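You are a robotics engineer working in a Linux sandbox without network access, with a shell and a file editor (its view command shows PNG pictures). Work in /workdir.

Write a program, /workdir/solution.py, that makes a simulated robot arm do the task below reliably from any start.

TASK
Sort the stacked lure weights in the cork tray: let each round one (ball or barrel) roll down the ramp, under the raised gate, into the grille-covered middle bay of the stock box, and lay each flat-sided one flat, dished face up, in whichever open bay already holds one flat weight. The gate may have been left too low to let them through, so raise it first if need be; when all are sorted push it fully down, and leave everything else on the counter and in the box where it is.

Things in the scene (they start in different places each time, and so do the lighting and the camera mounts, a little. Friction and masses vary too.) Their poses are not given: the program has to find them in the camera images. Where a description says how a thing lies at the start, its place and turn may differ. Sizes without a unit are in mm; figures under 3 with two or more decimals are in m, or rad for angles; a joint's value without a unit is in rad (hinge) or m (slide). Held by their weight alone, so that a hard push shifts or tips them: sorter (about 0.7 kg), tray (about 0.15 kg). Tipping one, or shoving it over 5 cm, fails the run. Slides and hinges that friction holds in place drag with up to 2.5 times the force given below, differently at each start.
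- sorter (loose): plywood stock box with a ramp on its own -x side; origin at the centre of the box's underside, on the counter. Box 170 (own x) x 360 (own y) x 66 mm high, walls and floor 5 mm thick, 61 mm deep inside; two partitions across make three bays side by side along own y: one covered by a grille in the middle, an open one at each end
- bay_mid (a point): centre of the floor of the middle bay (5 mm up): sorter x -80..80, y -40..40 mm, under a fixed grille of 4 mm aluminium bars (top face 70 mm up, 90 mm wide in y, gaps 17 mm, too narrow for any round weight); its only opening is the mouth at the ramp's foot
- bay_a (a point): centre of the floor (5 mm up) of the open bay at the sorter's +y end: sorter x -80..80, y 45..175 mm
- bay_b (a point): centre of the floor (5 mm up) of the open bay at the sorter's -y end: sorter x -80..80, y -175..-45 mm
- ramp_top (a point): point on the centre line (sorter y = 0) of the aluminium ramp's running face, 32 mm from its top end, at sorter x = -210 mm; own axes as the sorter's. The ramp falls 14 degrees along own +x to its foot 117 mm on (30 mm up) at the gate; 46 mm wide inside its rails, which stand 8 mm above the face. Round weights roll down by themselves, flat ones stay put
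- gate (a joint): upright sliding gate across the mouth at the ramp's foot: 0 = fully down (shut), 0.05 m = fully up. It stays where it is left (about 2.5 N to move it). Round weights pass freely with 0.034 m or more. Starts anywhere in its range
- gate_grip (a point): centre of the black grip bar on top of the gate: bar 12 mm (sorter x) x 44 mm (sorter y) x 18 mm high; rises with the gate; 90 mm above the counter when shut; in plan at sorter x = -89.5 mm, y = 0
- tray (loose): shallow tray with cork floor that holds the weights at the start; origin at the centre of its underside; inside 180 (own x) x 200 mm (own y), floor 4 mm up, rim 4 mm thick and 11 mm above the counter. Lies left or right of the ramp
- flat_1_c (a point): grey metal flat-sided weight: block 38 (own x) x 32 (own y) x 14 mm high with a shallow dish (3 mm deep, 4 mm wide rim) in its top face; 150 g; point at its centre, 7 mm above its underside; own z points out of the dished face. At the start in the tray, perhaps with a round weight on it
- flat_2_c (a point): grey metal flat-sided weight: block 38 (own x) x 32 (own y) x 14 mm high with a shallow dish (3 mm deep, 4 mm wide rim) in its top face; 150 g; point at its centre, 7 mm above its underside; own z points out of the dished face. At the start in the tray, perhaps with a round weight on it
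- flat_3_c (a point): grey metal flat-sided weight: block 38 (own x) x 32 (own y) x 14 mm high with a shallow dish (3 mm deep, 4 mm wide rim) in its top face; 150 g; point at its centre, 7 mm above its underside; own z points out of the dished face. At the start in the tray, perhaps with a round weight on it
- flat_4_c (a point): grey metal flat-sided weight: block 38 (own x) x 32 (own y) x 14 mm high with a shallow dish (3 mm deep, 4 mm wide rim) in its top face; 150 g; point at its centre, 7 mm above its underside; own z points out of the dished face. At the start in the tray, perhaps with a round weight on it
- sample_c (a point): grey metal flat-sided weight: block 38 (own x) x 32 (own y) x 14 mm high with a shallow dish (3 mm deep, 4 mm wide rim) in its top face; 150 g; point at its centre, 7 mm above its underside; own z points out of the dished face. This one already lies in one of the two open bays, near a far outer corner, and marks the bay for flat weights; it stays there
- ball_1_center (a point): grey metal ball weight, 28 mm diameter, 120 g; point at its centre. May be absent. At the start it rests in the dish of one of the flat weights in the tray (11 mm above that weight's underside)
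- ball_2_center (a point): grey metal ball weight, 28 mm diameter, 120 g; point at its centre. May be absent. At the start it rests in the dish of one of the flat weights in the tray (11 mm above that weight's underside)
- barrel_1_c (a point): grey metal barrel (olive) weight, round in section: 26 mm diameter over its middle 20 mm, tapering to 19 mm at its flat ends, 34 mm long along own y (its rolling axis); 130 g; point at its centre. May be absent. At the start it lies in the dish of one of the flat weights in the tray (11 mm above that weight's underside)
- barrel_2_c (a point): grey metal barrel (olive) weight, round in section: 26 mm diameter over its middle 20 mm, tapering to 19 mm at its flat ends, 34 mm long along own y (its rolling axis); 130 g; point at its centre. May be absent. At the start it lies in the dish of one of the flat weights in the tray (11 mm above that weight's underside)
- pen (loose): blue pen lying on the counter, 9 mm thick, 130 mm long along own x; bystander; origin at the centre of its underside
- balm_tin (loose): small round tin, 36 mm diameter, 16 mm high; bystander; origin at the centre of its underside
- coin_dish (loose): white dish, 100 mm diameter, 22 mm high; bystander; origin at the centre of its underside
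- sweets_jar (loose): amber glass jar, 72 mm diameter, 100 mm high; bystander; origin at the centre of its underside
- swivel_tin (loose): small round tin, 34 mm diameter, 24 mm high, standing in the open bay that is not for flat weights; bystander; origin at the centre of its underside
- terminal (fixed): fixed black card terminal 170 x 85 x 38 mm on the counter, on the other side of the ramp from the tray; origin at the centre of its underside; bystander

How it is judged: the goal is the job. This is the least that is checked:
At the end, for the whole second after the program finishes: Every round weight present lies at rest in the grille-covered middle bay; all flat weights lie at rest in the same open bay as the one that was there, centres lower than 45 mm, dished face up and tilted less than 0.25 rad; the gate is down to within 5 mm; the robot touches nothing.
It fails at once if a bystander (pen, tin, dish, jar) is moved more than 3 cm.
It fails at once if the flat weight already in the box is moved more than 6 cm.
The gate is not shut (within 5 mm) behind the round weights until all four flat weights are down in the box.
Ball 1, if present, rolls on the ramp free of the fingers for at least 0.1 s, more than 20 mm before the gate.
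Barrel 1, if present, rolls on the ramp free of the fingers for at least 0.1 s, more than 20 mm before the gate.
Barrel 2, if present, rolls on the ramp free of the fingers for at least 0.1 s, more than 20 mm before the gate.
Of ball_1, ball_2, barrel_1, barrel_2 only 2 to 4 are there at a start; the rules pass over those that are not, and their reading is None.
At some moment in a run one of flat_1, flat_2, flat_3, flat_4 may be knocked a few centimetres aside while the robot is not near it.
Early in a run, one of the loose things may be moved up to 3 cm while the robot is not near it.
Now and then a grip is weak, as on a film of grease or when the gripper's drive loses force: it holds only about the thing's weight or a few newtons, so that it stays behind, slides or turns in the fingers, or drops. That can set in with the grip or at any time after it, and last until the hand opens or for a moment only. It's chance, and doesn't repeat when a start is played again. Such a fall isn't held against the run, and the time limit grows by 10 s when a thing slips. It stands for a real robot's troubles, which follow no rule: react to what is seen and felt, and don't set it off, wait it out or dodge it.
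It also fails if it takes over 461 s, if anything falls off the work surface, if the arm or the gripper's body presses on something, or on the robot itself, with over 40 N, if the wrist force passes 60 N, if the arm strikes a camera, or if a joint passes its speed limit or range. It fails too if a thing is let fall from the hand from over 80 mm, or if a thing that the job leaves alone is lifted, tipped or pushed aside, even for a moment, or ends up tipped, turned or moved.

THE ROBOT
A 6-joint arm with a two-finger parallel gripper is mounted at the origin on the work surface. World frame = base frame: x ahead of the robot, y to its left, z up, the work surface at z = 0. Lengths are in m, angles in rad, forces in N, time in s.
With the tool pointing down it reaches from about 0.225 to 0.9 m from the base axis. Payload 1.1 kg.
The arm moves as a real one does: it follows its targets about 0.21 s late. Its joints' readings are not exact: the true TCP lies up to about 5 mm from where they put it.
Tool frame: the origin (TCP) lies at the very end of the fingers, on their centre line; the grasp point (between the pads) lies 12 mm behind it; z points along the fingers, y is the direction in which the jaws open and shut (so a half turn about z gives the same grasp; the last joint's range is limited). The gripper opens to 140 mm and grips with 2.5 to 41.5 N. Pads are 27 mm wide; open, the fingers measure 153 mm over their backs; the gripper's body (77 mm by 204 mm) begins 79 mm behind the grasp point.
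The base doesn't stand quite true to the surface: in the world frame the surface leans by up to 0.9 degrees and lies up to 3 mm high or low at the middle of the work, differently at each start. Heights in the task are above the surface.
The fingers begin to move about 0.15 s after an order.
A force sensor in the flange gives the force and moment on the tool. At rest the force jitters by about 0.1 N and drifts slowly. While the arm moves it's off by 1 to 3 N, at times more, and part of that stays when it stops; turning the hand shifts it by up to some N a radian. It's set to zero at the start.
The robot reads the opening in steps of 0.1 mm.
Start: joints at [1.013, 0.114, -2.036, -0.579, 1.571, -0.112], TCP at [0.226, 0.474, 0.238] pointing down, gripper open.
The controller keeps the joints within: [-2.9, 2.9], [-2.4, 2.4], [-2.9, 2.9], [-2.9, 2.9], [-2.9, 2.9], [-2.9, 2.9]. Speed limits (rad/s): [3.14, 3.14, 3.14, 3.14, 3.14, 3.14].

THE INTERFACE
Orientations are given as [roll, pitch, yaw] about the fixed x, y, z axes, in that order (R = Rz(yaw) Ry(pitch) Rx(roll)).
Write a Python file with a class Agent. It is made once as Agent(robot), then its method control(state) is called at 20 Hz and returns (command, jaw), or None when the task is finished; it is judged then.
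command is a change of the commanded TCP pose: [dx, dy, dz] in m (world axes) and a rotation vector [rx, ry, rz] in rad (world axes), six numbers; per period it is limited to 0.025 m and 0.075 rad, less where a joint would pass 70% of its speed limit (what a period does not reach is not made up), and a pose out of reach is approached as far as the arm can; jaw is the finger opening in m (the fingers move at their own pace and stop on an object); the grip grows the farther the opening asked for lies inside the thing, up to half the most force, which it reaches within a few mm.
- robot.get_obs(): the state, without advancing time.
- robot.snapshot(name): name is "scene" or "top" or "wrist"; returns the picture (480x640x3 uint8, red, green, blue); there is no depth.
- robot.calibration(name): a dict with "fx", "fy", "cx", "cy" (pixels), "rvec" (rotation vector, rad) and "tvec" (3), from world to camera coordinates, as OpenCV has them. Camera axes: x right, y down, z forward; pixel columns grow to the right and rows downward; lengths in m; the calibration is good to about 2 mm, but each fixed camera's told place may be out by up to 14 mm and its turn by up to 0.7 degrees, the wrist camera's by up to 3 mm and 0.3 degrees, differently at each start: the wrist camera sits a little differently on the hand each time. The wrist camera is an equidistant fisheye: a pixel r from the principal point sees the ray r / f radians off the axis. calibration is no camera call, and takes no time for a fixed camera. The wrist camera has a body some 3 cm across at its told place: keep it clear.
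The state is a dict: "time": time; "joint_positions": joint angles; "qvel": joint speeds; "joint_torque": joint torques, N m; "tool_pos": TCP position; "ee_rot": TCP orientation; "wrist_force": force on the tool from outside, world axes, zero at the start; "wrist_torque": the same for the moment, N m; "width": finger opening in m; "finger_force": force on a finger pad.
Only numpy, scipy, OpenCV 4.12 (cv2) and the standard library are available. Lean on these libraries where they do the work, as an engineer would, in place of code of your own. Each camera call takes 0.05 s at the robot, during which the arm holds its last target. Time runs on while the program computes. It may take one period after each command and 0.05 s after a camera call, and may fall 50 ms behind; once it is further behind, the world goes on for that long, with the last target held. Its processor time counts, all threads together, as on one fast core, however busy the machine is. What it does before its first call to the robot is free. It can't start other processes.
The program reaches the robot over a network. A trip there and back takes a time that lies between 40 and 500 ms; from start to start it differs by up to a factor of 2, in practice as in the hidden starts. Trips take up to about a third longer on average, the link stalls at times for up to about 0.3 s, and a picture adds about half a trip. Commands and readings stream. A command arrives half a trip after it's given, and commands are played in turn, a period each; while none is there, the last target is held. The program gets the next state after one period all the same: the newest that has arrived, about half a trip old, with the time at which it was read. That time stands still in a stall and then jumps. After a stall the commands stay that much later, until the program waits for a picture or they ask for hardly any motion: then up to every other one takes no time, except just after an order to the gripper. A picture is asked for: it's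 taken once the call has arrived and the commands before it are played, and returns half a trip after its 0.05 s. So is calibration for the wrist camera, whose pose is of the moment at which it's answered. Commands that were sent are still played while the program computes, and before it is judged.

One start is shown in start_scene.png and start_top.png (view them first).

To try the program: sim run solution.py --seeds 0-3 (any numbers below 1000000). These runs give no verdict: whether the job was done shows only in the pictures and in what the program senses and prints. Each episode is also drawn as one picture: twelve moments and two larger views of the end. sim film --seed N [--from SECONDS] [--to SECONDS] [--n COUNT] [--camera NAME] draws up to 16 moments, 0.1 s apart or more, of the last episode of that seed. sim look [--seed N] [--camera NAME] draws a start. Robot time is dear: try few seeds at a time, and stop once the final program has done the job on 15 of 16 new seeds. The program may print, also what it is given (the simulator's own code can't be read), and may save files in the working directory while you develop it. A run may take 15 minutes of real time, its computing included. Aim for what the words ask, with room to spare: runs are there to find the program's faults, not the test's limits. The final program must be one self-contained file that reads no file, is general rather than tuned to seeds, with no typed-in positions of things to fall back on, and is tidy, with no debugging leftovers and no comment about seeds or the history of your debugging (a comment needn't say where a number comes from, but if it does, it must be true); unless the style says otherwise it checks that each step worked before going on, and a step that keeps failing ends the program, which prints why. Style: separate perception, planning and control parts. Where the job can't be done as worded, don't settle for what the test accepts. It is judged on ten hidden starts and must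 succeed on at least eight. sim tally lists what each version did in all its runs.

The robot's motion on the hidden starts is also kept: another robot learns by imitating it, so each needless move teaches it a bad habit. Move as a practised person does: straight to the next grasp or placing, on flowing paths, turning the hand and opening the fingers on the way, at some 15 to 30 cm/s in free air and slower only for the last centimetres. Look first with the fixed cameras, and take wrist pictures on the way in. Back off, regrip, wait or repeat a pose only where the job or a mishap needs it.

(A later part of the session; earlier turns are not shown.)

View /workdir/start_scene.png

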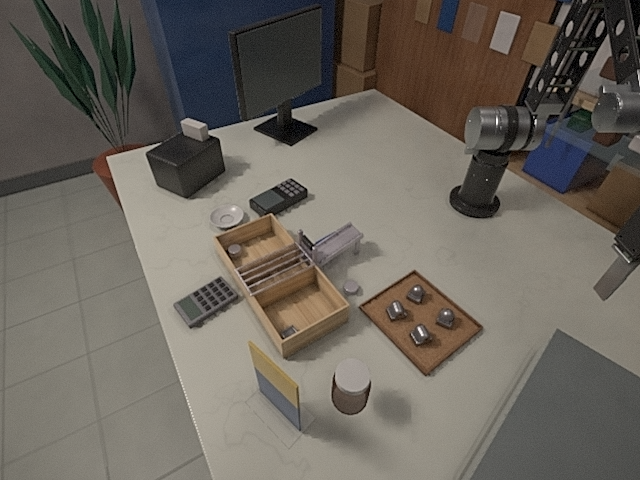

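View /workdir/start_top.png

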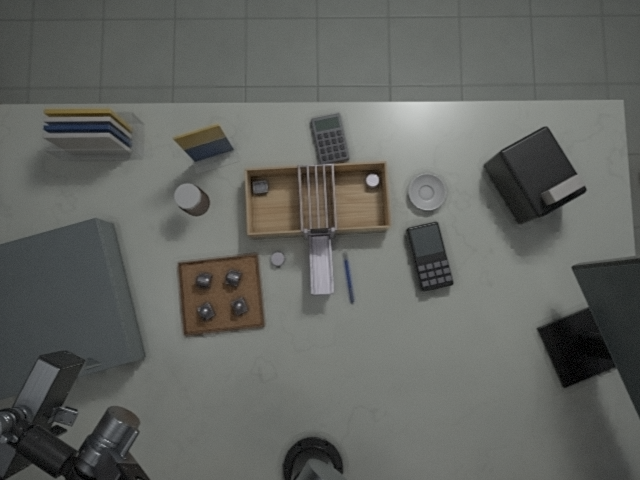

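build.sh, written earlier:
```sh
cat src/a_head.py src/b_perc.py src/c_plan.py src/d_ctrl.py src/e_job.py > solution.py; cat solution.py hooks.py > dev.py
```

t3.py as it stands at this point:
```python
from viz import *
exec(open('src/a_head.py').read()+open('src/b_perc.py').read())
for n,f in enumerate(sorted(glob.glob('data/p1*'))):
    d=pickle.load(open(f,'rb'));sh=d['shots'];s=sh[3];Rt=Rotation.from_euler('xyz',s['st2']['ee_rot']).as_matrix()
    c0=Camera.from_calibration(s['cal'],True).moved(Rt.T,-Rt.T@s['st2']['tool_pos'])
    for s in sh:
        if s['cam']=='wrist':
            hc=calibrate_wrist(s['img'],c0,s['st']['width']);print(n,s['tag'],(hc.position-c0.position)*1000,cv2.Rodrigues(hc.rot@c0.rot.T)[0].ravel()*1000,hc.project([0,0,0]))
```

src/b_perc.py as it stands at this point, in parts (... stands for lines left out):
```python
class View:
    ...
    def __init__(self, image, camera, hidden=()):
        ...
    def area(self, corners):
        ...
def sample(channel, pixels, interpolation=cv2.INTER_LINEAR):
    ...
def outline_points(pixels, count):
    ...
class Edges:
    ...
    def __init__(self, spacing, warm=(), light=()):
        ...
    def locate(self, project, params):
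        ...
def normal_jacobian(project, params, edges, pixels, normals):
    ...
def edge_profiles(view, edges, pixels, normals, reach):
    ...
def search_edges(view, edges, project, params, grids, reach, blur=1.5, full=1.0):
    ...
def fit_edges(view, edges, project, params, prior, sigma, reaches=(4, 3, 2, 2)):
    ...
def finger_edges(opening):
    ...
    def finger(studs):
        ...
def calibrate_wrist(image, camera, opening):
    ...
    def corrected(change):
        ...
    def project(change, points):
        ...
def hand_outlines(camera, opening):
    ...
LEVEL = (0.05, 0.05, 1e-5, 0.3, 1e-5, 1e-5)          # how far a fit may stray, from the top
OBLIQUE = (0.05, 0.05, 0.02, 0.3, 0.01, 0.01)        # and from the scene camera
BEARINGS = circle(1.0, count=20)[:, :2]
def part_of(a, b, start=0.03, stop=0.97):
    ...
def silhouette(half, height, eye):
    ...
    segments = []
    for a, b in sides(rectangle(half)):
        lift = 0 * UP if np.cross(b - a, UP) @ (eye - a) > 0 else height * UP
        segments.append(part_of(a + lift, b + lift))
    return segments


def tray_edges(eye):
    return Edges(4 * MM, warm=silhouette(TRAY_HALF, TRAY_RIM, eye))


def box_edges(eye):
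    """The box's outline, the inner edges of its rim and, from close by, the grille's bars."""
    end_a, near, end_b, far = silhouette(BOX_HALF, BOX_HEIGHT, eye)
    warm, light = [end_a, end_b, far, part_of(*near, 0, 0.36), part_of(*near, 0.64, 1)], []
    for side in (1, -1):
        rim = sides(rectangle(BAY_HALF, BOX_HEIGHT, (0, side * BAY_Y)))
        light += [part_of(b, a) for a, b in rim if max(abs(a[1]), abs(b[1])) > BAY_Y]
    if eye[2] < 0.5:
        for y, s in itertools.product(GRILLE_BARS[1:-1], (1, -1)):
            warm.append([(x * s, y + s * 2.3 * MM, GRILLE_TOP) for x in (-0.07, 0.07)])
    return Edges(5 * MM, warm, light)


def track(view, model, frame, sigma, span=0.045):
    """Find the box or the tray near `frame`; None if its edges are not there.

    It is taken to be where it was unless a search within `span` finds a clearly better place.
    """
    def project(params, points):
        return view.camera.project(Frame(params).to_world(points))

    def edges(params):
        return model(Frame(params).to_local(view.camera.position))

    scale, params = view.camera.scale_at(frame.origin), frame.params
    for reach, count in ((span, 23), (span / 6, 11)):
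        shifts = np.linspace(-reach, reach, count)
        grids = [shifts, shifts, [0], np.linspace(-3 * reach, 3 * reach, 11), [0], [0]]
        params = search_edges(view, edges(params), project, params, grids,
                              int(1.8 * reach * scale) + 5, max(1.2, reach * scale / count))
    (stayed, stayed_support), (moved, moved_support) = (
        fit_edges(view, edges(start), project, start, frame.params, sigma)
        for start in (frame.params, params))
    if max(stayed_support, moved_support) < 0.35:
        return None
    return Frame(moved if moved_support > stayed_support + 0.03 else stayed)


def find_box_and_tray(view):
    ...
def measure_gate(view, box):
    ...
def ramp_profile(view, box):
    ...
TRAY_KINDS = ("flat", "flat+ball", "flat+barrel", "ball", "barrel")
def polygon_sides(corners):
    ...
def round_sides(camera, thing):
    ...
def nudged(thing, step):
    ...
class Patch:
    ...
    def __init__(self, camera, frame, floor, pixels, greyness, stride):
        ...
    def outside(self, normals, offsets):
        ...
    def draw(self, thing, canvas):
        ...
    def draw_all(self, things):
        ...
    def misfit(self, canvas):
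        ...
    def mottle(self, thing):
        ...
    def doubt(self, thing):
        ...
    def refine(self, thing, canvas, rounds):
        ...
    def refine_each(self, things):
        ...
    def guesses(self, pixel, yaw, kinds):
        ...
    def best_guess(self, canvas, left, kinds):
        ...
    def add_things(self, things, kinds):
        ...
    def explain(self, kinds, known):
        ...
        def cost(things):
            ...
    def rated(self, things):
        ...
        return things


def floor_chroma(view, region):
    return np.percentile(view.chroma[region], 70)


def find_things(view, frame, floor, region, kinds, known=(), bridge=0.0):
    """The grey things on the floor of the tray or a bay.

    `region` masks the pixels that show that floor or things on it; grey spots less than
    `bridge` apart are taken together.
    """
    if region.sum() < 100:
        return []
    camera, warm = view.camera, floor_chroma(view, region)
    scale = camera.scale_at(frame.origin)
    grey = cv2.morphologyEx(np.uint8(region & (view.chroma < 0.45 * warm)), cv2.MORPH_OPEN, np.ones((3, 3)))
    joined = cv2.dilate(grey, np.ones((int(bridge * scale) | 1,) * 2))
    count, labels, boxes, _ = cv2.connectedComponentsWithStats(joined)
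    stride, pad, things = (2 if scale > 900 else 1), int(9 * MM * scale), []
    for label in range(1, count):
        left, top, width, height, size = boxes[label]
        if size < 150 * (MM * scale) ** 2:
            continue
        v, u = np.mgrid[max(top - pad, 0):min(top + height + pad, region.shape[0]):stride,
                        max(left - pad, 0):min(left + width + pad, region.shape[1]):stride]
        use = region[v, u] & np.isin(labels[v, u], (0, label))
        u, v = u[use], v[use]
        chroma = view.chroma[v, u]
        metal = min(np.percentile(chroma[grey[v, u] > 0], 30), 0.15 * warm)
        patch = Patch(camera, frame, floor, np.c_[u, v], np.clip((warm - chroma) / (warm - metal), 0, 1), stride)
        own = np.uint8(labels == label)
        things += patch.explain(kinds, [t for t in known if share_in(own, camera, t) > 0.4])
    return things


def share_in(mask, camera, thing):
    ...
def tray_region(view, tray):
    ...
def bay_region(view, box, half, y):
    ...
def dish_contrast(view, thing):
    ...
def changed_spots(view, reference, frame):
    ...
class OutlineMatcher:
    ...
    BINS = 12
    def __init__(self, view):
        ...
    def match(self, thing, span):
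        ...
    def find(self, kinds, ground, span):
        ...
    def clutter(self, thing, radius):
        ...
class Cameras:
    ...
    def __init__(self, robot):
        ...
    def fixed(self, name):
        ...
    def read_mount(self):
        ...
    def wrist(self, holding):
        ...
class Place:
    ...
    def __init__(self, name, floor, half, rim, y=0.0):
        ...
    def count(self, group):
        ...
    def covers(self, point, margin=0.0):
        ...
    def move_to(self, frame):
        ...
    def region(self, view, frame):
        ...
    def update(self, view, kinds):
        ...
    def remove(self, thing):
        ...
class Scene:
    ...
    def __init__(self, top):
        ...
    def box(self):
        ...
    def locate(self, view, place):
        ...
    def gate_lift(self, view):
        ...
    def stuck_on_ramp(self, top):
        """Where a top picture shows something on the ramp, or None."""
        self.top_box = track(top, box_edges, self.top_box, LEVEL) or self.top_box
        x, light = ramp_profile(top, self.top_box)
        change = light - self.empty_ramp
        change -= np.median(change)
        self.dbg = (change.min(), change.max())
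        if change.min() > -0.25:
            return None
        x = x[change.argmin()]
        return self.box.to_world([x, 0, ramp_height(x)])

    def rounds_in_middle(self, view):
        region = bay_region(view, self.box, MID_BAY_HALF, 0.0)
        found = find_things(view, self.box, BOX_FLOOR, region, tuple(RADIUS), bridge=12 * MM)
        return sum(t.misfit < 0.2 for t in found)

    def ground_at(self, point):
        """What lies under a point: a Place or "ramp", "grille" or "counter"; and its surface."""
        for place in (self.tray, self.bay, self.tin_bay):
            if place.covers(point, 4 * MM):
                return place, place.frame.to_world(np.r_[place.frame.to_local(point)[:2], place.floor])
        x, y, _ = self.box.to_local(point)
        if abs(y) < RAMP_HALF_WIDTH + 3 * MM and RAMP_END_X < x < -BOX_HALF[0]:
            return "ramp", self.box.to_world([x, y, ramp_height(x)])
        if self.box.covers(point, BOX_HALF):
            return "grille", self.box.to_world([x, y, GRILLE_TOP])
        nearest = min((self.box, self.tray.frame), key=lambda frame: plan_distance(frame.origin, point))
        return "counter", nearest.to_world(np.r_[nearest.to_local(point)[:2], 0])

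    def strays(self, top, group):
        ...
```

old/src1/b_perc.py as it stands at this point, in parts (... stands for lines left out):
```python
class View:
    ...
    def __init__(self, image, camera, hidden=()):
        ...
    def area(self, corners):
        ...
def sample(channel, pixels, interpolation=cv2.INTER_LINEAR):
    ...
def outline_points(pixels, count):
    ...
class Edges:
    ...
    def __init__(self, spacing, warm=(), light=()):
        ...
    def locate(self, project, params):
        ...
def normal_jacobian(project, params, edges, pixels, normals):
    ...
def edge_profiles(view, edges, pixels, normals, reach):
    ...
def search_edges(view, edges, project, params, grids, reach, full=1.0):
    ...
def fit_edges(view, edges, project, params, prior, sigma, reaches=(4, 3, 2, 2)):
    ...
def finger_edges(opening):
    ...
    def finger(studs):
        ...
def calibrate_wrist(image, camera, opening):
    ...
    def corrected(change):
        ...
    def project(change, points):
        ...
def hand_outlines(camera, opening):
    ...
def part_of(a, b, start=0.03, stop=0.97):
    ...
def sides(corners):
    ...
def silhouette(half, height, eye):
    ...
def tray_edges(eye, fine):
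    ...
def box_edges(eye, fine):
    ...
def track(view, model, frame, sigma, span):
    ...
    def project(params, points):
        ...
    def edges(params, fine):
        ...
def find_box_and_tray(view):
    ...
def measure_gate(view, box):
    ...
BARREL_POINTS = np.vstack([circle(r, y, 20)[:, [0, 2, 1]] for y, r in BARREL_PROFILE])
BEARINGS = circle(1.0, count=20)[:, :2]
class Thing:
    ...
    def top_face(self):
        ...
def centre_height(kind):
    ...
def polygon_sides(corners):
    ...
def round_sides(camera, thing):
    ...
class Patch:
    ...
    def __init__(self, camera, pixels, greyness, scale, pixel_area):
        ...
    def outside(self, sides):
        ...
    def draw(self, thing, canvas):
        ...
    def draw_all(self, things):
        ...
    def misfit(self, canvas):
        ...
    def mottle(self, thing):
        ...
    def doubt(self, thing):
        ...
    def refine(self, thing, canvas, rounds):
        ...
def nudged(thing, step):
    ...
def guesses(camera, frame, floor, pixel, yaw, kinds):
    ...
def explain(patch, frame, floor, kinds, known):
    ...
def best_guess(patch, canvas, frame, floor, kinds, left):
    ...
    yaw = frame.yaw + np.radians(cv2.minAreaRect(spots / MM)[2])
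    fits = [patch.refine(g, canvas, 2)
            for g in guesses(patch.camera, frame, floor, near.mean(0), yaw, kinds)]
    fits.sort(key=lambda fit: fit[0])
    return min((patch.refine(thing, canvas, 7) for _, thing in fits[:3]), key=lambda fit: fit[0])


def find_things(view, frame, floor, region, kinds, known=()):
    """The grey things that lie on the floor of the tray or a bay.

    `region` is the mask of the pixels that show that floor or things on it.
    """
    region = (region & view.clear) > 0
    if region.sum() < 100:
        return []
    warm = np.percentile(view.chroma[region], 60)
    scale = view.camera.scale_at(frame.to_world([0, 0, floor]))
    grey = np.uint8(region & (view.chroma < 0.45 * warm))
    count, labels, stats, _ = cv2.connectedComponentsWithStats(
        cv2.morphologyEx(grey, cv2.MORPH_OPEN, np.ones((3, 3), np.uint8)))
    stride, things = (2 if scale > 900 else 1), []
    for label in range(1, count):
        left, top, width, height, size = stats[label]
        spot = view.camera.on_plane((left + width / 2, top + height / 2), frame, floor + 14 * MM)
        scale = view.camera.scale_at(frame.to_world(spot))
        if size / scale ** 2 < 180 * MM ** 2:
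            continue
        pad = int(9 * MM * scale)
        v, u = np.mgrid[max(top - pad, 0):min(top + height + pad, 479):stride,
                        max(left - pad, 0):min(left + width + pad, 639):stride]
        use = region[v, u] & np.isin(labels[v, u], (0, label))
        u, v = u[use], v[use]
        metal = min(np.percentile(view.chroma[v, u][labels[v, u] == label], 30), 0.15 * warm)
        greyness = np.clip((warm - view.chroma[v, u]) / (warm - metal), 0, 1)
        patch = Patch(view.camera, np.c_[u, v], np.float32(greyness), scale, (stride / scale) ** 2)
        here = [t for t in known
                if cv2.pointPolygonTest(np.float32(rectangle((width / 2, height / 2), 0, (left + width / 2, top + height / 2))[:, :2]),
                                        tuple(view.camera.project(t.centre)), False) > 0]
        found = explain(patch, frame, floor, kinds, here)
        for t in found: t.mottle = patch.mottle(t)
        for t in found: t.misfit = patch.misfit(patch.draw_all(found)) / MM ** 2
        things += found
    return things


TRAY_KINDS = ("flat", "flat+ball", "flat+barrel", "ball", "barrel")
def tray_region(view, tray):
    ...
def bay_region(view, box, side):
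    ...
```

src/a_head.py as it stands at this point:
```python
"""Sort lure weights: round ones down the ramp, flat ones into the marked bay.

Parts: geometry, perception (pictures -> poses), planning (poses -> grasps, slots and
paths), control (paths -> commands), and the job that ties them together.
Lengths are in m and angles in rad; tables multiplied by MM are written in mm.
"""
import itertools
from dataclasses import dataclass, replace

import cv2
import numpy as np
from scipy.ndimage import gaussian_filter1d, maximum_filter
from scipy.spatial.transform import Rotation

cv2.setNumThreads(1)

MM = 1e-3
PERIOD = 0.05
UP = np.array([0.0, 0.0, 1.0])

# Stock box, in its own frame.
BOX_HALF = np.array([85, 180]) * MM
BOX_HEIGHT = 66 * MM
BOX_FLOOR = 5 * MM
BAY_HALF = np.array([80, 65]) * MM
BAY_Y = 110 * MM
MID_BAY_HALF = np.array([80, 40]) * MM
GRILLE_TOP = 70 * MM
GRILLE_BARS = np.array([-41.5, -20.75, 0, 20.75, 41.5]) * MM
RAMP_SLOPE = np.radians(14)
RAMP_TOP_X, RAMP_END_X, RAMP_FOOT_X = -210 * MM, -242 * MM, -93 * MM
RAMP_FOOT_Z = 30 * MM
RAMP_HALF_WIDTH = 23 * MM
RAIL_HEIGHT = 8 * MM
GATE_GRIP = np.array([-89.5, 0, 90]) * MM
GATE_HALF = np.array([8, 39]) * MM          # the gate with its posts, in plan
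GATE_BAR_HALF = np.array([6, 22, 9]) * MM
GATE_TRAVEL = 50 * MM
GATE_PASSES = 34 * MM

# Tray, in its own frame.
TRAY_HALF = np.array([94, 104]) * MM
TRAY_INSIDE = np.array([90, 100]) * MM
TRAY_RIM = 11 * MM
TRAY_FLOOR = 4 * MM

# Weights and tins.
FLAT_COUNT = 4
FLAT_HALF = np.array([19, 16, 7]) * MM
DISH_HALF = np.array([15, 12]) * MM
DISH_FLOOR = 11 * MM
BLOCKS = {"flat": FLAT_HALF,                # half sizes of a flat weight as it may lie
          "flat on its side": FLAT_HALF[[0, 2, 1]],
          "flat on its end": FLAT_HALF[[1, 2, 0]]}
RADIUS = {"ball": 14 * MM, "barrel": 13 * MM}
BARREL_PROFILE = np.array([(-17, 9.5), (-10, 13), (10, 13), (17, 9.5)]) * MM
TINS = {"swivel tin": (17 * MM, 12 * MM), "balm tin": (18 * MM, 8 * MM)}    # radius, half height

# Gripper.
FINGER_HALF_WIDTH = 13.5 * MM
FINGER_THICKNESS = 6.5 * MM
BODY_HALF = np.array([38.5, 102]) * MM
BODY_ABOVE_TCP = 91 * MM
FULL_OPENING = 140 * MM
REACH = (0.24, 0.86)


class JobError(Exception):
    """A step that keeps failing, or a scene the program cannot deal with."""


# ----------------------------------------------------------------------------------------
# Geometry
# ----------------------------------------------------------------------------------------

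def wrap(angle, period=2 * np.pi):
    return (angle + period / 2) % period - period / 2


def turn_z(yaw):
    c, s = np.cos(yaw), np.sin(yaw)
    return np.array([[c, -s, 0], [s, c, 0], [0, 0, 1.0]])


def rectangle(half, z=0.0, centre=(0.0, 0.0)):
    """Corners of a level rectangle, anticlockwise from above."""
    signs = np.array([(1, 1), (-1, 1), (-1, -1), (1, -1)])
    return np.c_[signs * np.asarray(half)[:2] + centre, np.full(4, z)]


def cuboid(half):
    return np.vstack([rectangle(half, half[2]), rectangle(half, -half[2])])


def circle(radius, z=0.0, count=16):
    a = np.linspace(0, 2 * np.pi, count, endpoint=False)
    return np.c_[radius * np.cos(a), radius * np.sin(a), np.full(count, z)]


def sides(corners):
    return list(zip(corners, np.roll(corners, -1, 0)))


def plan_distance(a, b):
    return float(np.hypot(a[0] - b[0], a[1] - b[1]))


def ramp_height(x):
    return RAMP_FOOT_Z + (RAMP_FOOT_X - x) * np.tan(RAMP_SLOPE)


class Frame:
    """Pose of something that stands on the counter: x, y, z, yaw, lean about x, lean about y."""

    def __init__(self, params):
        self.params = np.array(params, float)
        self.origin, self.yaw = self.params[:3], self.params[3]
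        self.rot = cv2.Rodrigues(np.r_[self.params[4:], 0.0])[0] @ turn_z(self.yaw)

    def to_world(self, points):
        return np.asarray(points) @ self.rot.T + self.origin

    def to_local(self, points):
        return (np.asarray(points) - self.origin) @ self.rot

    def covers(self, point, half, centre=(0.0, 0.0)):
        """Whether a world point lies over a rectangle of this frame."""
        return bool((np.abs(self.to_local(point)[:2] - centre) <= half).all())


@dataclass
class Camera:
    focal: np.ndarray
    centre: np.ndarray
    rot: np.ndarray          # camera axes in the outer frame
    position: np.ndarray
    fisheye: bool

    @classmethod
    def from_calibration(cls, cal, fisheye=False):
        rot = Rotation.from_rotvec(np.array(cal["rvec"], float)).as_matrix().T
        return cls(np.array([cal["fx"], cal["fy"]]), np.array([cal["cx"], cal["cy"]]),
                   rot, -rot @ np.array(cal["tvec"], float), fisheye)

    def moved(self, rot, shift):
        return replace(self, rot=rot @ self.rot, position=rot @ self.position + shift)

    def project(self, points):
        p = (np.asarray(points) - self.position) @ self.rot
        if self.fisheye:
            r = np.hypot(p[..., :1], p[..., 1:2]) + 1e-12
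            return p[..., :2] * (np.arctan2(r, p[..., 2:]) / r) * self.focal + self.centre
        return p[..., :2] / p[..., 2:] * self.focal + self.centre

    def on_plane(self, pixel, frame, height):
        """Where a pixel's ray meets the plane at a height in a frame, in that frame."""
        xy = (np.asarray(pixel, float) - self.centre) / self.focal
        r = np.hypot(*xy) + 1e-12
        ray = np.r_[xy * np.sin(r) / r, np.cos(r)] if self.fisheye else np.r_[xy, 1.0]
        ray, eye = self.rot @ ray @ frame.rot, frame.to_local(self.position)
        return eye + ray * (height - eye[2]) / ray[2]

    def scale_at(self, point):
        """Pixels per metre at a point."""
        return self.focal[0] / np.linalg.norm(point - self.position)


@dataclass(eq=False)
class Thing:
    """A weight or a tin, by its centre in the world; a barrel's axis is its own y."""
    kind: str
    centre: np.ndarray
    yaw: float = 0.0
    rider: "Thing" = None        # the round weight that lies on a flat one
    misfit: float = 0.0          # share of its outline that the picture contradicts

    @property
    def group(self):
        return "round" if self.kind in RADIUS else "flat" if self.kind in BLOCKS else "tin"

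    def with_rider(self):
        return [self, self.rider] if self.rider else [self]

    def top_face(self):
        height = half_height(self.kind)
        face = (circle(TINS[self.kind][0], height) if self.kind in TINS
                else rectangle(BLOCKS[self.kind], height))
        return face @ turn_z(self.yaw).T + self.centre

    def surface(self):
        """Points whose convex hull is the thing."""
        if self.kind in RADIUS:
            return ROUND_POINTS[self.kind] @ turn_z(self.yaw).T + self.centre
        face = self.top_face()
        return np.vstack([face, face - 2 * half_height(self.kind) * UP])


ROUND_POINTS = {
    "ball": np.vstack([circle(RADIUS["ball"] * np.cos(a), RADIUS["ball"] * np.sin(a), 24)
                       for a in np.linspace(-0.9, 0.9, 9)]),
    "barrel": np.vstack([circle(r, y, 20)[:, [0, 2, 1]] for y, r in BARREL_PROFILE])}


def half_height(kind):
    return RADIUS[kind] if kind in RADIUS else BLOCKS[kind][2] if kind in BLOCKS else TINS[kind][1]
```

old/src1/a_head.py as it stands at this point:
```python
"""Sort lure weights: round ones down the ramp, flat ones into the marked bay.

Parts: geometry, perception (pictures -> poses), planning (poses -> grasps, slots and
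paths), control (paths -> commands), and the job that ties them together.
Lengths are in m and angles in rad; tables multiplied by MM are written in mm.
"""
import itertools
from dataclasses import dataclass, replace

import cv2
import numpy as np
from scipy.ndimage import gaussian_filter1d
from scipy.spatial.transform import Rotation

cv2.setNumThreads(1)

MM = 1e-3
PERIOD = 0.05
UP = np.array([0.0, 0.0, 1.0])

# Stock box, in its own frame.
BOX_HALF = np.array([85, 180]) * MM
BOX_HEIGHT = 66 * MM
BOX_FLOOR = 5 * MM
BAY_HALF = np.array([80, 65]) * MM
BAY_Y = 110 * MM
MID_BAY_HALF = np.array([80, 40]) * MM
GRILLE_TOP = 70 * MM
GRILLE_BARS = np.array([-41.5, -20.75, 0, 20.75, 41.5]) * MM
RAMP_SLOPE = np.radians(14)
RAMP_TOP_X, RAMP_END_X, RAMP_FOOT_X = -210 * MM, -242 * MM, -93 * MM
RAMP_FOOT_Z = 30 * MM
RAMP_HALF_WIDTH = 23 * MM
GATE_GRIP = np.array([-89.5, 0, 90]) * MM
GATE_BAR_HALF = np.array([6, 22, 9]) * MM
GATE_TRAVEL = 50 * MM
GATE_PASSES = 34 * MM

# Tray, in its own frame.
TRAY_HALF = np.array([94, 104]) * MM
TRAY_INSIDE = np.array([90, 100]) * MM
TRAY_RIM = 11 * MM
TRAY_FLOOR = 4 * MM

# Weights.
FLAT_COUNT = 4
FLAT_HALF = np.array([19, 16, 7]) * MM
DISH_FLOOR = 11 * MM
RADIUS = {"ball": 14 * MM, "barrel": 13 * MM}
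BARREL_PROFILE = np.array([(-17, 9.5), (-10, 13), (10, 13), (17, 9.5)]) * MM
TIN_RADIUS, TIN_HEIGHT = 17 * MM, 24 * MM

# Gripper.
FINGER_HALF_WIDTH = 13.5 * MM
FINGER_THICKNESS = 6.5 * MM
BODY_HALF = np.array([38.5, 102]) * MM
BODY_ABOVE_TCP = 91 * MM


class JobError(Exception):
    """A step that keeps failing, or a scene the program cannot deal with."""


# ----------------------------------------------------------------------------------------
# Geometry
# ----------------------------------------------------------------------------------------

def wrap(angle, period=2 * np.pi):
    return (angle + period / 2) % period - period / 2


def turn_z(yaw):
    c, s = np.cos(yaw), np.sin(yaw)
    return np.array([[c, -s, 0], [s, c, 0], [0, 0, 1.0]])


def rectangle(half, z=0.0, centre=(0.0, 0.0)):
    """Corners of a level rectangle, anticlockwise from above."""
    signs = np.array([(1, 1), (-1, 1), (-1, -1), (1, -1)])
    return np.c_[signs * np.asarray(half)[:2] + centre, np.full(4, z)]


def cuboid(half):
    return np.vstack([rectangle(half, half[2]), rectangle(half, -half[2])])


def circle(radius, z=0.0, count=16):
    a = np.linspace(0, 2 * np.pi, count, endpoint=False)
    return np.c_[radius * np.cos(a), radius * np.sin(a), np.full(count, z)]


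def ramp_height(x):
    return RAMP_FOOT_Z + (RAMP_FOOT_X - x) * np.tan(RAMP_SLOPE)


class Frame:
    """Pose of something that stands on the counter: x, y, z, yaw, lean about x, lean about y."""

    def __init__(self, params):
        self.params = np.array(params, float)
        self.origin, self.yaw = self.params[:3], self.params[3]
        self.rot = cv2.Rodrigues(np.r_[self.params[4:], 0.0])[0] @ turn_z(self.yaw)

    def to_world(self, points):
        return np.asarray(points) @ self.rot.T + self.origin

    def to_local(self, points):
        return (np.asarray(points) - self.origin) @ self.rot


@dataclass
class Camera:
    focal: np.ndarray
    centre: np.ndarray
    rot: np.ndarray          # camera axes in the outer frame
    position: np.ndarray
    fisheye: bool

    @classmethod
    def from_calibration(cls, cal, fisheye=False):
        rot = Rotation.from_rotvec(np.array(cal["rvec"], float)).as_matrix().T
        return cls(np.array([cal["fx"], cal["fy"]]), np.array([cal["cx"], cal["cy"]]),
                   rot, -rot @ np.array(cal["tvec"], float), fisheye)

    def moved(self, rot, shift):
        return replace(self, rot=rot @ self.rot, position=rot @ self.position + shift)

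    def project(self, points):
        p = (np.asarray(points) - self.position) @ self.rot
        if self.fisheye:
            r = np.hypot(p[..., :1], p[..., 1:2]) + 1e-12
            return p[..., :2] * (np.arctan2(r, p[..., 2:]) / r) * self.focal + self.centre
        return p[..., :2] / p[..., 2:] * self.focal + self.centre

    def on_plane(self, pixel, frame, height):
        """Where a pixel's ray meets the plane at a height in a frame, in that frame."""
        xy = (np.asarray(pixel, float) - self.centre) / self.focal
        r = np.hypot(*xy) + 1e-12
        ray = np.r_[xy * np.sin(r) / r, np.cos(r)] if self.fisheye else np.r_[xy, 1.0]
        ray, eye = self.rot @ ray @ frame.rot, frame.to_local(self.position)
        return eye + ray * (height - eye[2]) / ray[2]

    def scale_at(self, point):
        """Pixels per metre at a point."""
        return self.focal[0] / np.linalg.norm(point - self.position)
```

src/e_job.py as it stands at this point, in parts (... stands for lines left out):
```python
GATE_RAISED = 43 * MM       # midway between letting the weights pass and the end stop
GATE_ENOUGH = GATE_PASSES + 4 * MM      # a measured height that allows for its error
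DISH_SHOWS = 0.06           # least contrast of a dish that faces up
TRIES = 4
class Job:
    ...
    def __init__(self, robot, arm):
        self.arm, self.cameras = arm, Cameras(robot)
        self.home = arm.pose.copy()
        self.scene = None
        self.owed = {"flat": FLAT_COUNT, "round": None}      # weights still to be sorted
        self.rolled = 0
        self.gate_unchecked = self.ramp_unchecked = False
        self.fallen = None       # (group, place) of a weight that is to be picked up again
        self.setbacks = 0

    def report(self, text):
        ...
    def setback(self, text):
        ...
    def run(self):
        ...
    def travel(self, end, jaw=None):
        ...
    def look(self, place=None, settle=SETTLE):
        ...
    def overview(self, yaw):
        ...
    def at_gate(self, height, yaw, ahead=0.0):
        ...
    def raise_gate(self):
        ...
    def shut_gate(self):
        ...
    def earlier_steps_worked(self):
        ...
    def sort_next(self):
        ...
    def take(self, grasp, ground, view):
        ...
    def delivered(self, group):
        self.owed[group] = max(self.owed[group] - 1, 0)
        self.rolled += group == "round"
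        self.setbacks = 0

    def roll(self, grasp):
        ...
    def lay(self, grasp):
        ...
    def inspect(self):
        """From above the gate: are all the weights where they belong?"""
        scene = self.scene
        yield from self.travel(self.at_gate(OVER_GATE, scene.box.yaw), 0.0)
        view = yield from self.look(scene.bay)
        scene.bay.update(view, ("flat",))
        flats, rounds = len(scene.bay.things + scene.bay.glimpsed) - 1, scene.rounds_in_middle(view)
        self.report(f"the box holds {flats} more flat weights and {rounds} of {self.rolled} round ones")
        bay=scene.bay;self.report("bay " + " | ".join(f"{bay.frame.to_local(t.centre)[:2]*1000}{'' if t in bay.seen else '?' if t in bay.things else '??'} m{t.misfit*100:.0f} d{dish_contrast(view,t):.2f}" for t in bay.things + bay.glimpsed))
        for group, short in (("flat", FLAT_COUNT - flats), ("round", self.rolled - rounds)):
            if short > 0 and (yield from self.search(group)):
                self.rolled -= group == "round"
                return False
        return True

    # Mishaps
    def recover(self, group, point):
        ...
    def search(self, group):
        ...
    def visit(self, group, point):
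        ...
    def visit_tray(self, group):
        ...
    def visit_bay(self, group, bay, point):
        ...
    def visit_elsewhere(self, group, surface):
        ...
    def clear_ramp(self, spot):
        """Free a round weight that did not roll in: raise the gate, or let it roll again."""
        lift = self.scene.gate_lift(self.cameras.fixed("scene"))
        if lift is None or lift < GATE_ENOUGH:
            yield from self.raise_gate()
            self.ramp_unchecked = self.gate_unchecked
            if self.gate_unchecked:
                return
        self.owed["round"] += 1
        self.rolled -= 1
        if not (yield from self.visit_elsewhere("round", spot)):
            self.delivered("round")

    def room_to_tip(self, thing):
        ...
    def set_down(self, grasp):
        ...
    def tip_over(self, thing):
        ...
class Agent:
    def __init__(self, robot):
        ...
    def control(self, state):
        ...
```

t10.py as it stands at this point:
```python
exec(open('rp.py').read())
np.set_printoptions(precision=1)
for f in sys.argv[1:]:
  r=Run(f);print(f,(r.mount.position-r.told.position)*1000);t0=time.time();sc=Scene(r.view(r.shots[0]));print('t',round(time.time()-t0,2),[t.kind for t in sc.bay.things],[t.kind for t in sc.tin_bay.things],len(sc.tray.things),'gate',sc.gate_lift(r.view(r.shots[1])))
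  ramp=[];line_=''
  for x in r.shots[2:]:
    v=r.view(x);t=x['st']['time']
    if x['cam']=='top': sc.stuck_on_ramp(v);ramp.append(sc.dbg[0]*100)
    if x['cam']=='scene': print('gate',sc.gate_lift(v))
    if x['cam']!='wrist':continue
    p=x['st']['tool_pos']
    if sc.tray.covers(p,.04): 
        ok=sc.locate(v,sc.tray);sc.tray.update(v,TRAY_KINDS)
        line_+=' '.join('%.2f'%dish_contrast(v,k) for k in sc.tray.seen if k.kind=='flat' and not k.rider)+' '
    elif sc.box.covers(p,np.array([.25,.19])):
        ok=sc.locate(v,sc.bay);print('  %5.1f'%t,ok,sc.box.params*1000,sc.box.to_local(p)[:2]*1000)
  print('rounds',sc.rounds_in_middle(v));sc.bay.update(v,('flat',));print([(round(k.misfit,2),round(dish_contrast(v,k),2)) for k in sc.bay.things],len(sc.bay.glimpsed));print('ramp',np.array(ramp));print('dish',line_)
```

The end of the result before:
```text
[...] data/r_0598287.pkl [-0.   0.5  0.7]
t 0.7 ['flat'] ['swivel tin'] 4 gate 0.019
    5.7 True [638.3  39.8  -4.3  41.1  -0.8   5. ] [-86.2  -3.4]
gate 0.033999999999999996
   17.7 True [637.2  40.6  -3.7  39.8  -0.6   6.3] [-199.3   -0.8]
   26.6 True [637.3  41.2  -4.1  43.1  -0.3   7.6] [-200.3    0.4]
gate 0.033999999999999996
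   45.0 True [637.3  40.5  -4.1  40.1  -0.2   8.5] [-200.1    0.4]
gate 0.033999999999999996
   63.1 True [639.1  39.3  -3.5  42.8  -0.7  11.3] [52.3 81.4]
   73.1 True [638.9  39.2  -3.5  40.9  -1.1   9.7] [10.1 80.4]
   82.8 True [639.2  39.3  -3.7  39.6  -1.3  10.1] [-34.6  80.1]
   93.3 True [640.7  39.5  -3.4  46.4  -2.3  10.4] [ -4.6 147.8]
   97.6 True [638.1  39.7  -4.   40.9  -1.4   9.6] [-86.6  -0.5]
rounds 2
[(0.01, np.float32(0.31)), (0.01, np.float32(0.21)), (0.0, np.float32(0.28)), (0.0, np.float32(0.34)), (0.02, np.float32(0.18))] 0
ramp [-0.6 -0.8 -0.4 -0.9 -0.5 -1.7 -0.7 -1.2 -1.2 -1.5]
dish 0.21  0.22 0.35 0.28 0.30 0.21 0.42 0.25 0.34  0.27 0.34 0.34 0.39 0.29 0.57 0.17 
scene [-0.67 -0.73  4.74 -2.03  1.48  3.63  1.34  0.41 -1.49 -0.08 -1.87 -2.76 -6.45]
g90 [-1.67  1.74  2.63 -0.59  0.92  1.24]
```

```bash
cd /workdir; cat > t11.py <<'E'
exec(open('rp.py').read())
np.set_printoptions(precision=1)
_f=fit_edges
def fit_edges(*a,**k):
    o=_f(*a,**k)
    if DBG: print('   start',a[3][:4]*1000,'->',o[0][:4]*1000,round(o[1],2))
    return o
I=[]
for f in sorted(glob.glob('data/r_*')):
  DBG=0;r=Run(f);sc=Scene(r.view(r.shots[0]));w=[x for x in r.shots if x['cam']=='wrist']
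  DBG=1;print(f);sc.locate(r.view(w[0]),sc.bay) if '0146' not in f else 0;DBG=0
  v=r.view(w[-1]);sc.locate(v,sc.bay);sc.locate(v,sc.bay)
  reg=bay_region(v,sc.box,MID_BAY_HALF,0.);T=find_things(v,sc.box,BOX_FLOOR,reg,tuple(RADIUS),bridge=.012);print([(t.kind,round(t.misfit,2)) for t in T])
  im=canvas(v.image,4);[thing(S,im,v.camera,t,4) for t in T];P=sc.box.to_world([.03,0,.03])
  I+=[crop(im,v.camera,P,60,4),crop(canvas(cv2.cvtColor(np.uint8(np.clip(v.chroma/floor_chroma(v,reg)*180+30,0,255))*reg,8),4),v.camera,P,60,4)]
cv2.imwrite('m.png',grid(I,4))
E
python3 t11.py
```

View /workdir/m.png

```text
data/r_0053555.pkl
   start [688.8  -9.6  -0.   33.6] -> [691.2 -16.5  -6.2  41. ] 0.53
   start [672.5   5.4  -0.   44.6] -> [671.9   2.8  -5.7  41.5] 0.61
[('barrel', 0.05), ('barrel', 0.0), ('ball', 0.02)]
data/r_0084051.pkl
   start [615.9 -79.2  -0.  -62.5] -> [616.9 -81.3  -5.9 -62.8] 0.59
   start [629.1 -59.2  -0.  -57. ] -> [630.6 -61.8  -5.8 -63.7] 0.59
[('barrel', 0.04)]
data/r_0146214.pkl
[('barrel', 0.03)]
data/r_0197013.pkl
   start [667.5 -74.7  -0.  -43.5] -> [668.8 -76.8  -5.6 -29.5] 0.91
   start [669.4 -56.5  -0.  -27. ] -> [669.6 -56.7  -4.1 -30.4] 0.81
[('ball', 0.07), ('barrel', 0.02)]
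data/r_0287147.pkl
   start [629.7  14.9   0.  -34.6] -> [628.5  14.2  -1.3 -33.5] 0.9
   start [627.8  13.    0.  -34.6] -> [628.5  14.2  -1.3 -33.5] 0.9
[('barrel', 0.02), ('barrel', 0.02), ('ball', 0.02)]
data/r_0478325.pkl
   start [667.3 -14.6   0.  -13. ] -> [668.  -14.4  -2.7 -15.8] 0.89
   start [667.3 -14.6   0.  -18.5] -> [668.  -14.4  -2.7 -15.8] 0.88
[('barrel', 0.01), ('ball', 0.01), ('barrel', 0.01), ('barrel', 0.02)]
data/r_0479422.pkl
   start [637.  -80.3  -0.  -57.2] -> [635.9 -84.7  -3.3 -47.1] 0.88
   start [635.2 -85.3  -0.  -46.2] -> [635.9 -84.7  -3.3 -47.1] 0.88
[('barrel', 0.03)]
data/r_0598287.pkl
   start [642.3  35.1   0.   33. ] -> [638.3  39.8  -4.3  41.1] 0.94
   start [637.3  40.1   0.   44. ] -> [638.1  39.8  -4.2  41.5] 0.95
[('barrel', 0.02), ('barrel', 0.02)]
```

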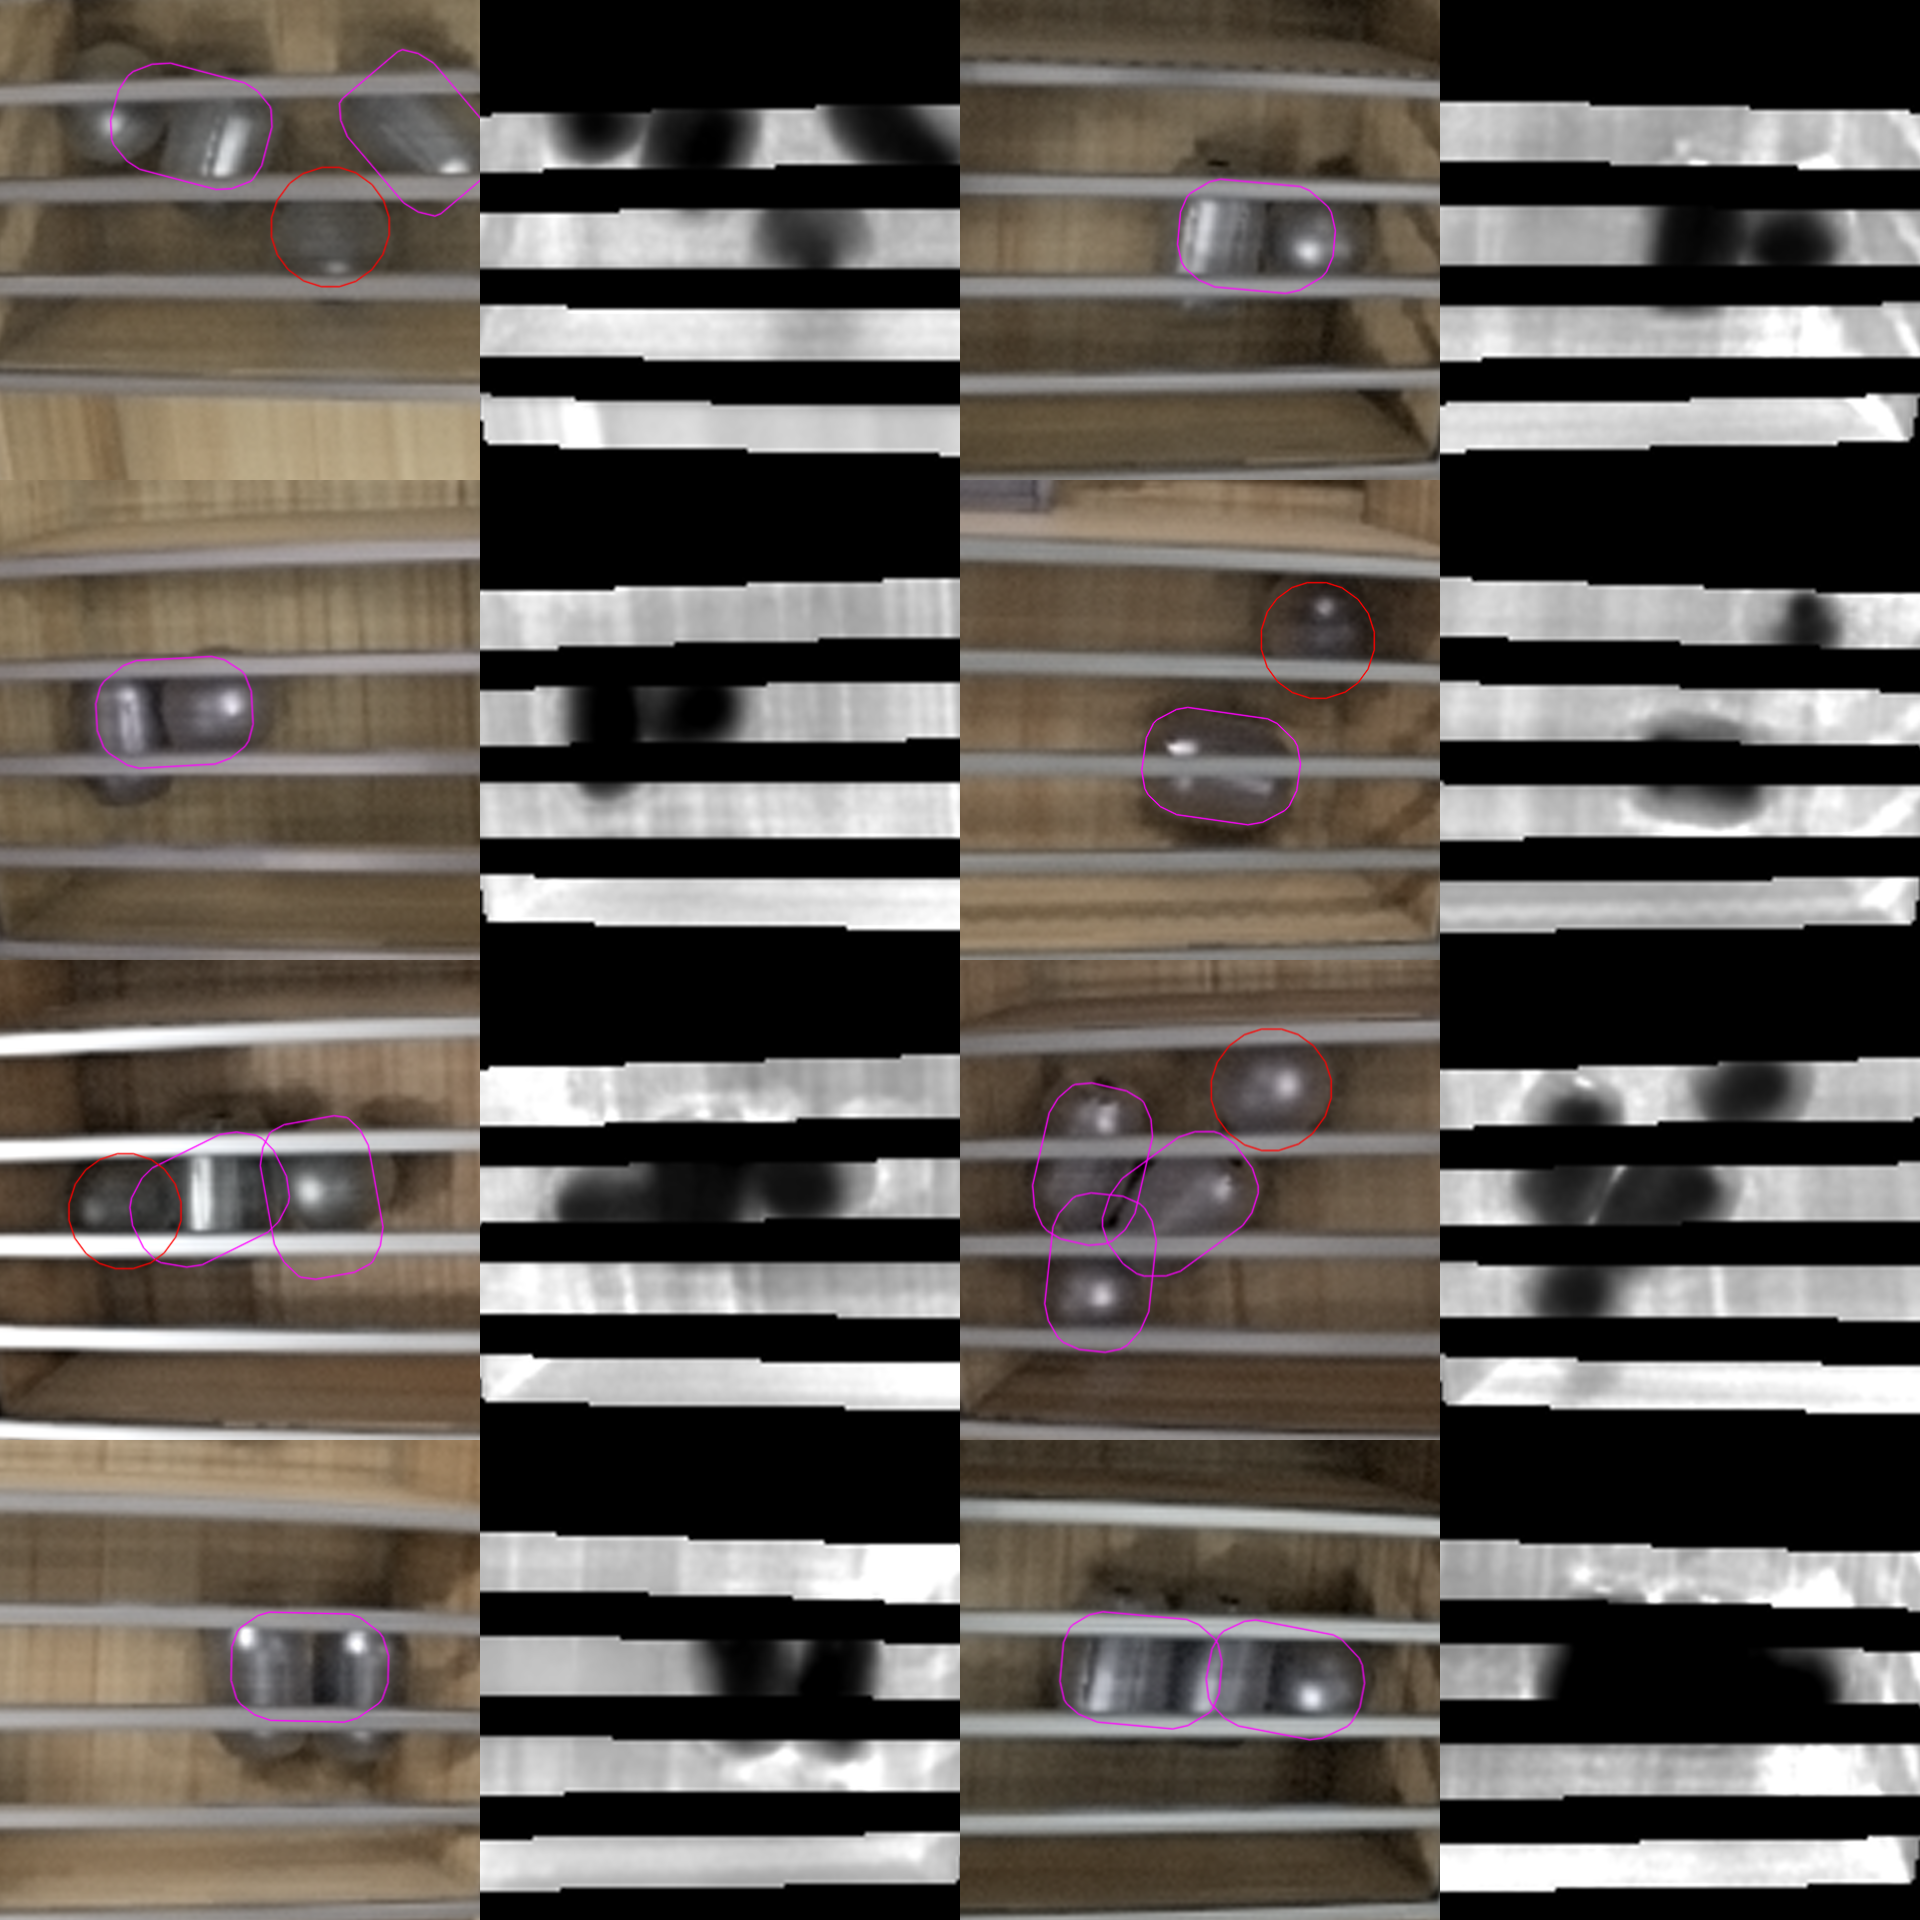

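```bash
cd /workdir; python3 - <<'E'
s=open('src/b_perc.py').read()
s=s.replace("def tray_edges(eye):","def tray_edges(eye, bars):").replace("def box_edges(eye):","def box_edges(eye, bars):")
s=s.replace("the inner edges of its rim and, from close by, the grille's bars.","the inner edges of its rim and, if asked for, the grille's bars.").replace("    if eye[2] < 0.5:\n","    if bars:\n")
s=s.replace("""    def edges(params):
        return model(Frame(params).to_local(view.camera.position))
""","""    def edges(params, bars=False):
        return model(Frame(params).to_local(view.camera.position), bars and view.camera.fisheye)
""")
s=s.replace("""    (stayed, stayed_support), (moved, moved_support) = (
        fit_edges(view, edges(start), project""","""    params, _ = fit_edges(view, edges(params), project, params, frame.params, sigma, (6, 4))
    (stayed, stayed_support), (moved, moved_support) = (
        fit_edges(view, edges(start, True), project""")
a=s.index("    def rounds_in_middle");b=s.index("    def ground_at")
s=s[:a]+s[b:]
s=s.replace("known=(), bridge=0.0):","known=()):").replace('''    `region` masks the pixels that show that floor or things on it; grey spots less than
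    `bridge` apart are taken together.
''','''    `region` masks the pixels that show that floor or things on it.
''').replace("""    joined = cv2.dilate(grey, np.ones((int(bridge * scale) | 1,) * 2))
""","").replace("connectedComponentsWithStats(joined)","connectedComponentsWithStats(grey)")
s=s.replace("""        change -= np.median(change)
""","""        change -= median_filter(change, 41, mode="reflect")
""")
open('src/b_perc.py','w').write(s)
s=open('src/a_head.py').read()
s=s.replace("maximum_filter","maximum_filter, median_filter").replace("MID_BAY_HALF = np.array([80, 40]) * MM\n","")
open('src/a_head.py','w').write(s)
s=open('src/e_job.py').read()
a=s.index("        flats, rounds = len");b=s.index("    # Mishaps")
s=s[:a]+'''        bay=scene.bay;self.report("bay " + " | ".join(f"{bay.frame.to_local(t.centre)[:2]*1000}{'' if t in bay.seen else '?' if t in bay.things else '??'} m{t.misfit*100:.0f} d{dish_contrast(view,t):.2f}" for t in bay.things + bay.glimpsed))
        short = FLAT_COUNT + 1 - len(scene.bay.things + scene.bay.glimpsed)
        if short > 0:
            self.setback(f"the bay is {short} short of flat weights")
            self.owed["flat"] = short
        return short <= 0

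'''+s[b:]
s=s.replace("are all the weights where they belong?","are all the flat weights in their bay?")
s=s.replace("        self.rolled = 0\n","").replace('''        self.rolled += group == "round"\n''','').replace("        self.rolled -= 1\n","")
open('src/e_job.py','w').write(s)
E
sh build.sh; sed -i "s/print('rounds',sc.rounds_in_middle(v));//; s/;print('dish',line_)//" t10.py; OMP_NUM_THREADS=1 python3 t10.py data/r_* | awk '/^data/{n=0} /True|False/{n++; if(n>2 && $0!~/False/) next} {print}' | grep -v float32
```

```text
data/r_0053555.pkl [-0.6 -1.9  0.6]
t 0.48 ['flat'] ['swivel tin'] 4 gate 0.004
    5.6 True [672.5 -17.6  -5.5  41.6   0.4  10.8] [-74.5   9. ]
gate 0.044
   17.0 True [672.4 -17.1  -4.4  41.4  -1.1  11.3] [-200.1   -0.3]
ramp [-2.3 -0.9 -6.1 -3.6 -1.1 -0.8 -4.6]
data/r_0084051.pkl [ 1.5 -1.3 -0.9]
t 0.45 ['flat'] ['swivel tin'] 4 gate 0.017
    5.1 True [629.2 -82.1  -5.8 -62.9   1.6  -2. ] [-102.4    3.7]
gate 0.037
gate 0.038
   22.9 True [626.6 -81.3  -5.5 -62.6  -2.7  -0.9] [-197.7   -0.6]
ramp [-0.4 -0.5 -0.4 -0.3 -0.2 -0.4 -0.2]
data/r_0146214.pkl [-1.3 -0.8 -2.2]
t 0.46 ['flat'] ['swivel tin'] 4 gate 0.047
   10.2 True [631.8  68.5  -1.5 -57.2  -0.5  12.5] [-207.1    3.9]
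   18.9 True [632.8  68.5  -1.7 -58.2  -1.2  12.2] [-200.8   -1.1]
ramp [-2.6 -0.8 -1.1 -0.9 -0.6 -1.5 -1.1]
data/r_0197013.pkl [-2.7 -1.4 -1.3]
t 0.48 ['flat'] ['swivel tin'] 4 gate 0.014000000000000002
    6.0 True [668.8 -76.8  -5.6 -29.5  12.7  -3.2] [-90.1   7.5]
gate 0.045
   17.7 True [667.3 -76.   -4.6 -31.5  14.1  -1.2] [-198.9   -0.6]
ramp [-7.1 -6.4 -4.6 -0.8 -1.4]
data/r_0287147.pkl [-0.8 -0.1  0.6]
t 0.52 ['flat'] ['swivel tin'] 4 gate 0.019
    5.6 True [628.5  14.2  -1.3 -33.5  11.8  -5.8] [-87.5   3.3]
gate 0.039
   17.6 True [627.8  17.8  -1.2 -34.4  12.4  -5.1] [-199.3   -4. ]
ramp [-10.6  -8.5  -8.6  -8.4  -8.7  -8.5]
data/r_0478325.pkl [-0.8 -1.6  2.1]
t 0.43 ['flat'] ['swivel tin'] 4 gate 0.003
    5.8 True [668.  -14.4  -2.7 -15.8   5.7   7.9] [-91.5   2.3]
gate 0.039
   17.8 True [666.7 -13.6  -2.1 -18.4   4.7   9.2] [-199.    -1.1]
ramp [-4.9 -4.  -5.3 -3.9 -4.9 -5.2 -5. ]
data/r_0479422.pkl [ 1.   1.  -1.6]
t 0.41 ['flat'] ['swivel tin'] 4 gate 0.036
    5.3 True [635.9 -84.7  -3.3 -47.1   8.2   6.9] [-89.7   8.1]
gate 0.038
   15.2 True [633.1 -81.8  -2.2 -48.9   8.7   8.9] [-197.4   -3.4]
ramp [-1.6 -1.9 -1.5 -1.3 -1.2]
data/r_0598287.pkl [-0.   0.5  0.7]
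t 0.46 ['flat'] ['swivel tin'] 4 gate 0.019
    5.7 True [638.3  39.8  -4.3  41.1  -0.8   5. ] [-86.2  -3.4]
gate 0.033999999999999996
   17.7 True [637.2  40.6  -3.7  39.8  -0.6   6.3] [-199.3   -0.8]
gate 0.033999999999999996
gate 0.033999999999999996
ramp [-0.4 -0.6 -0.3 -0.6 -0.4 -0.7 -0.6 -0.6 -0.8 -0.7]
```

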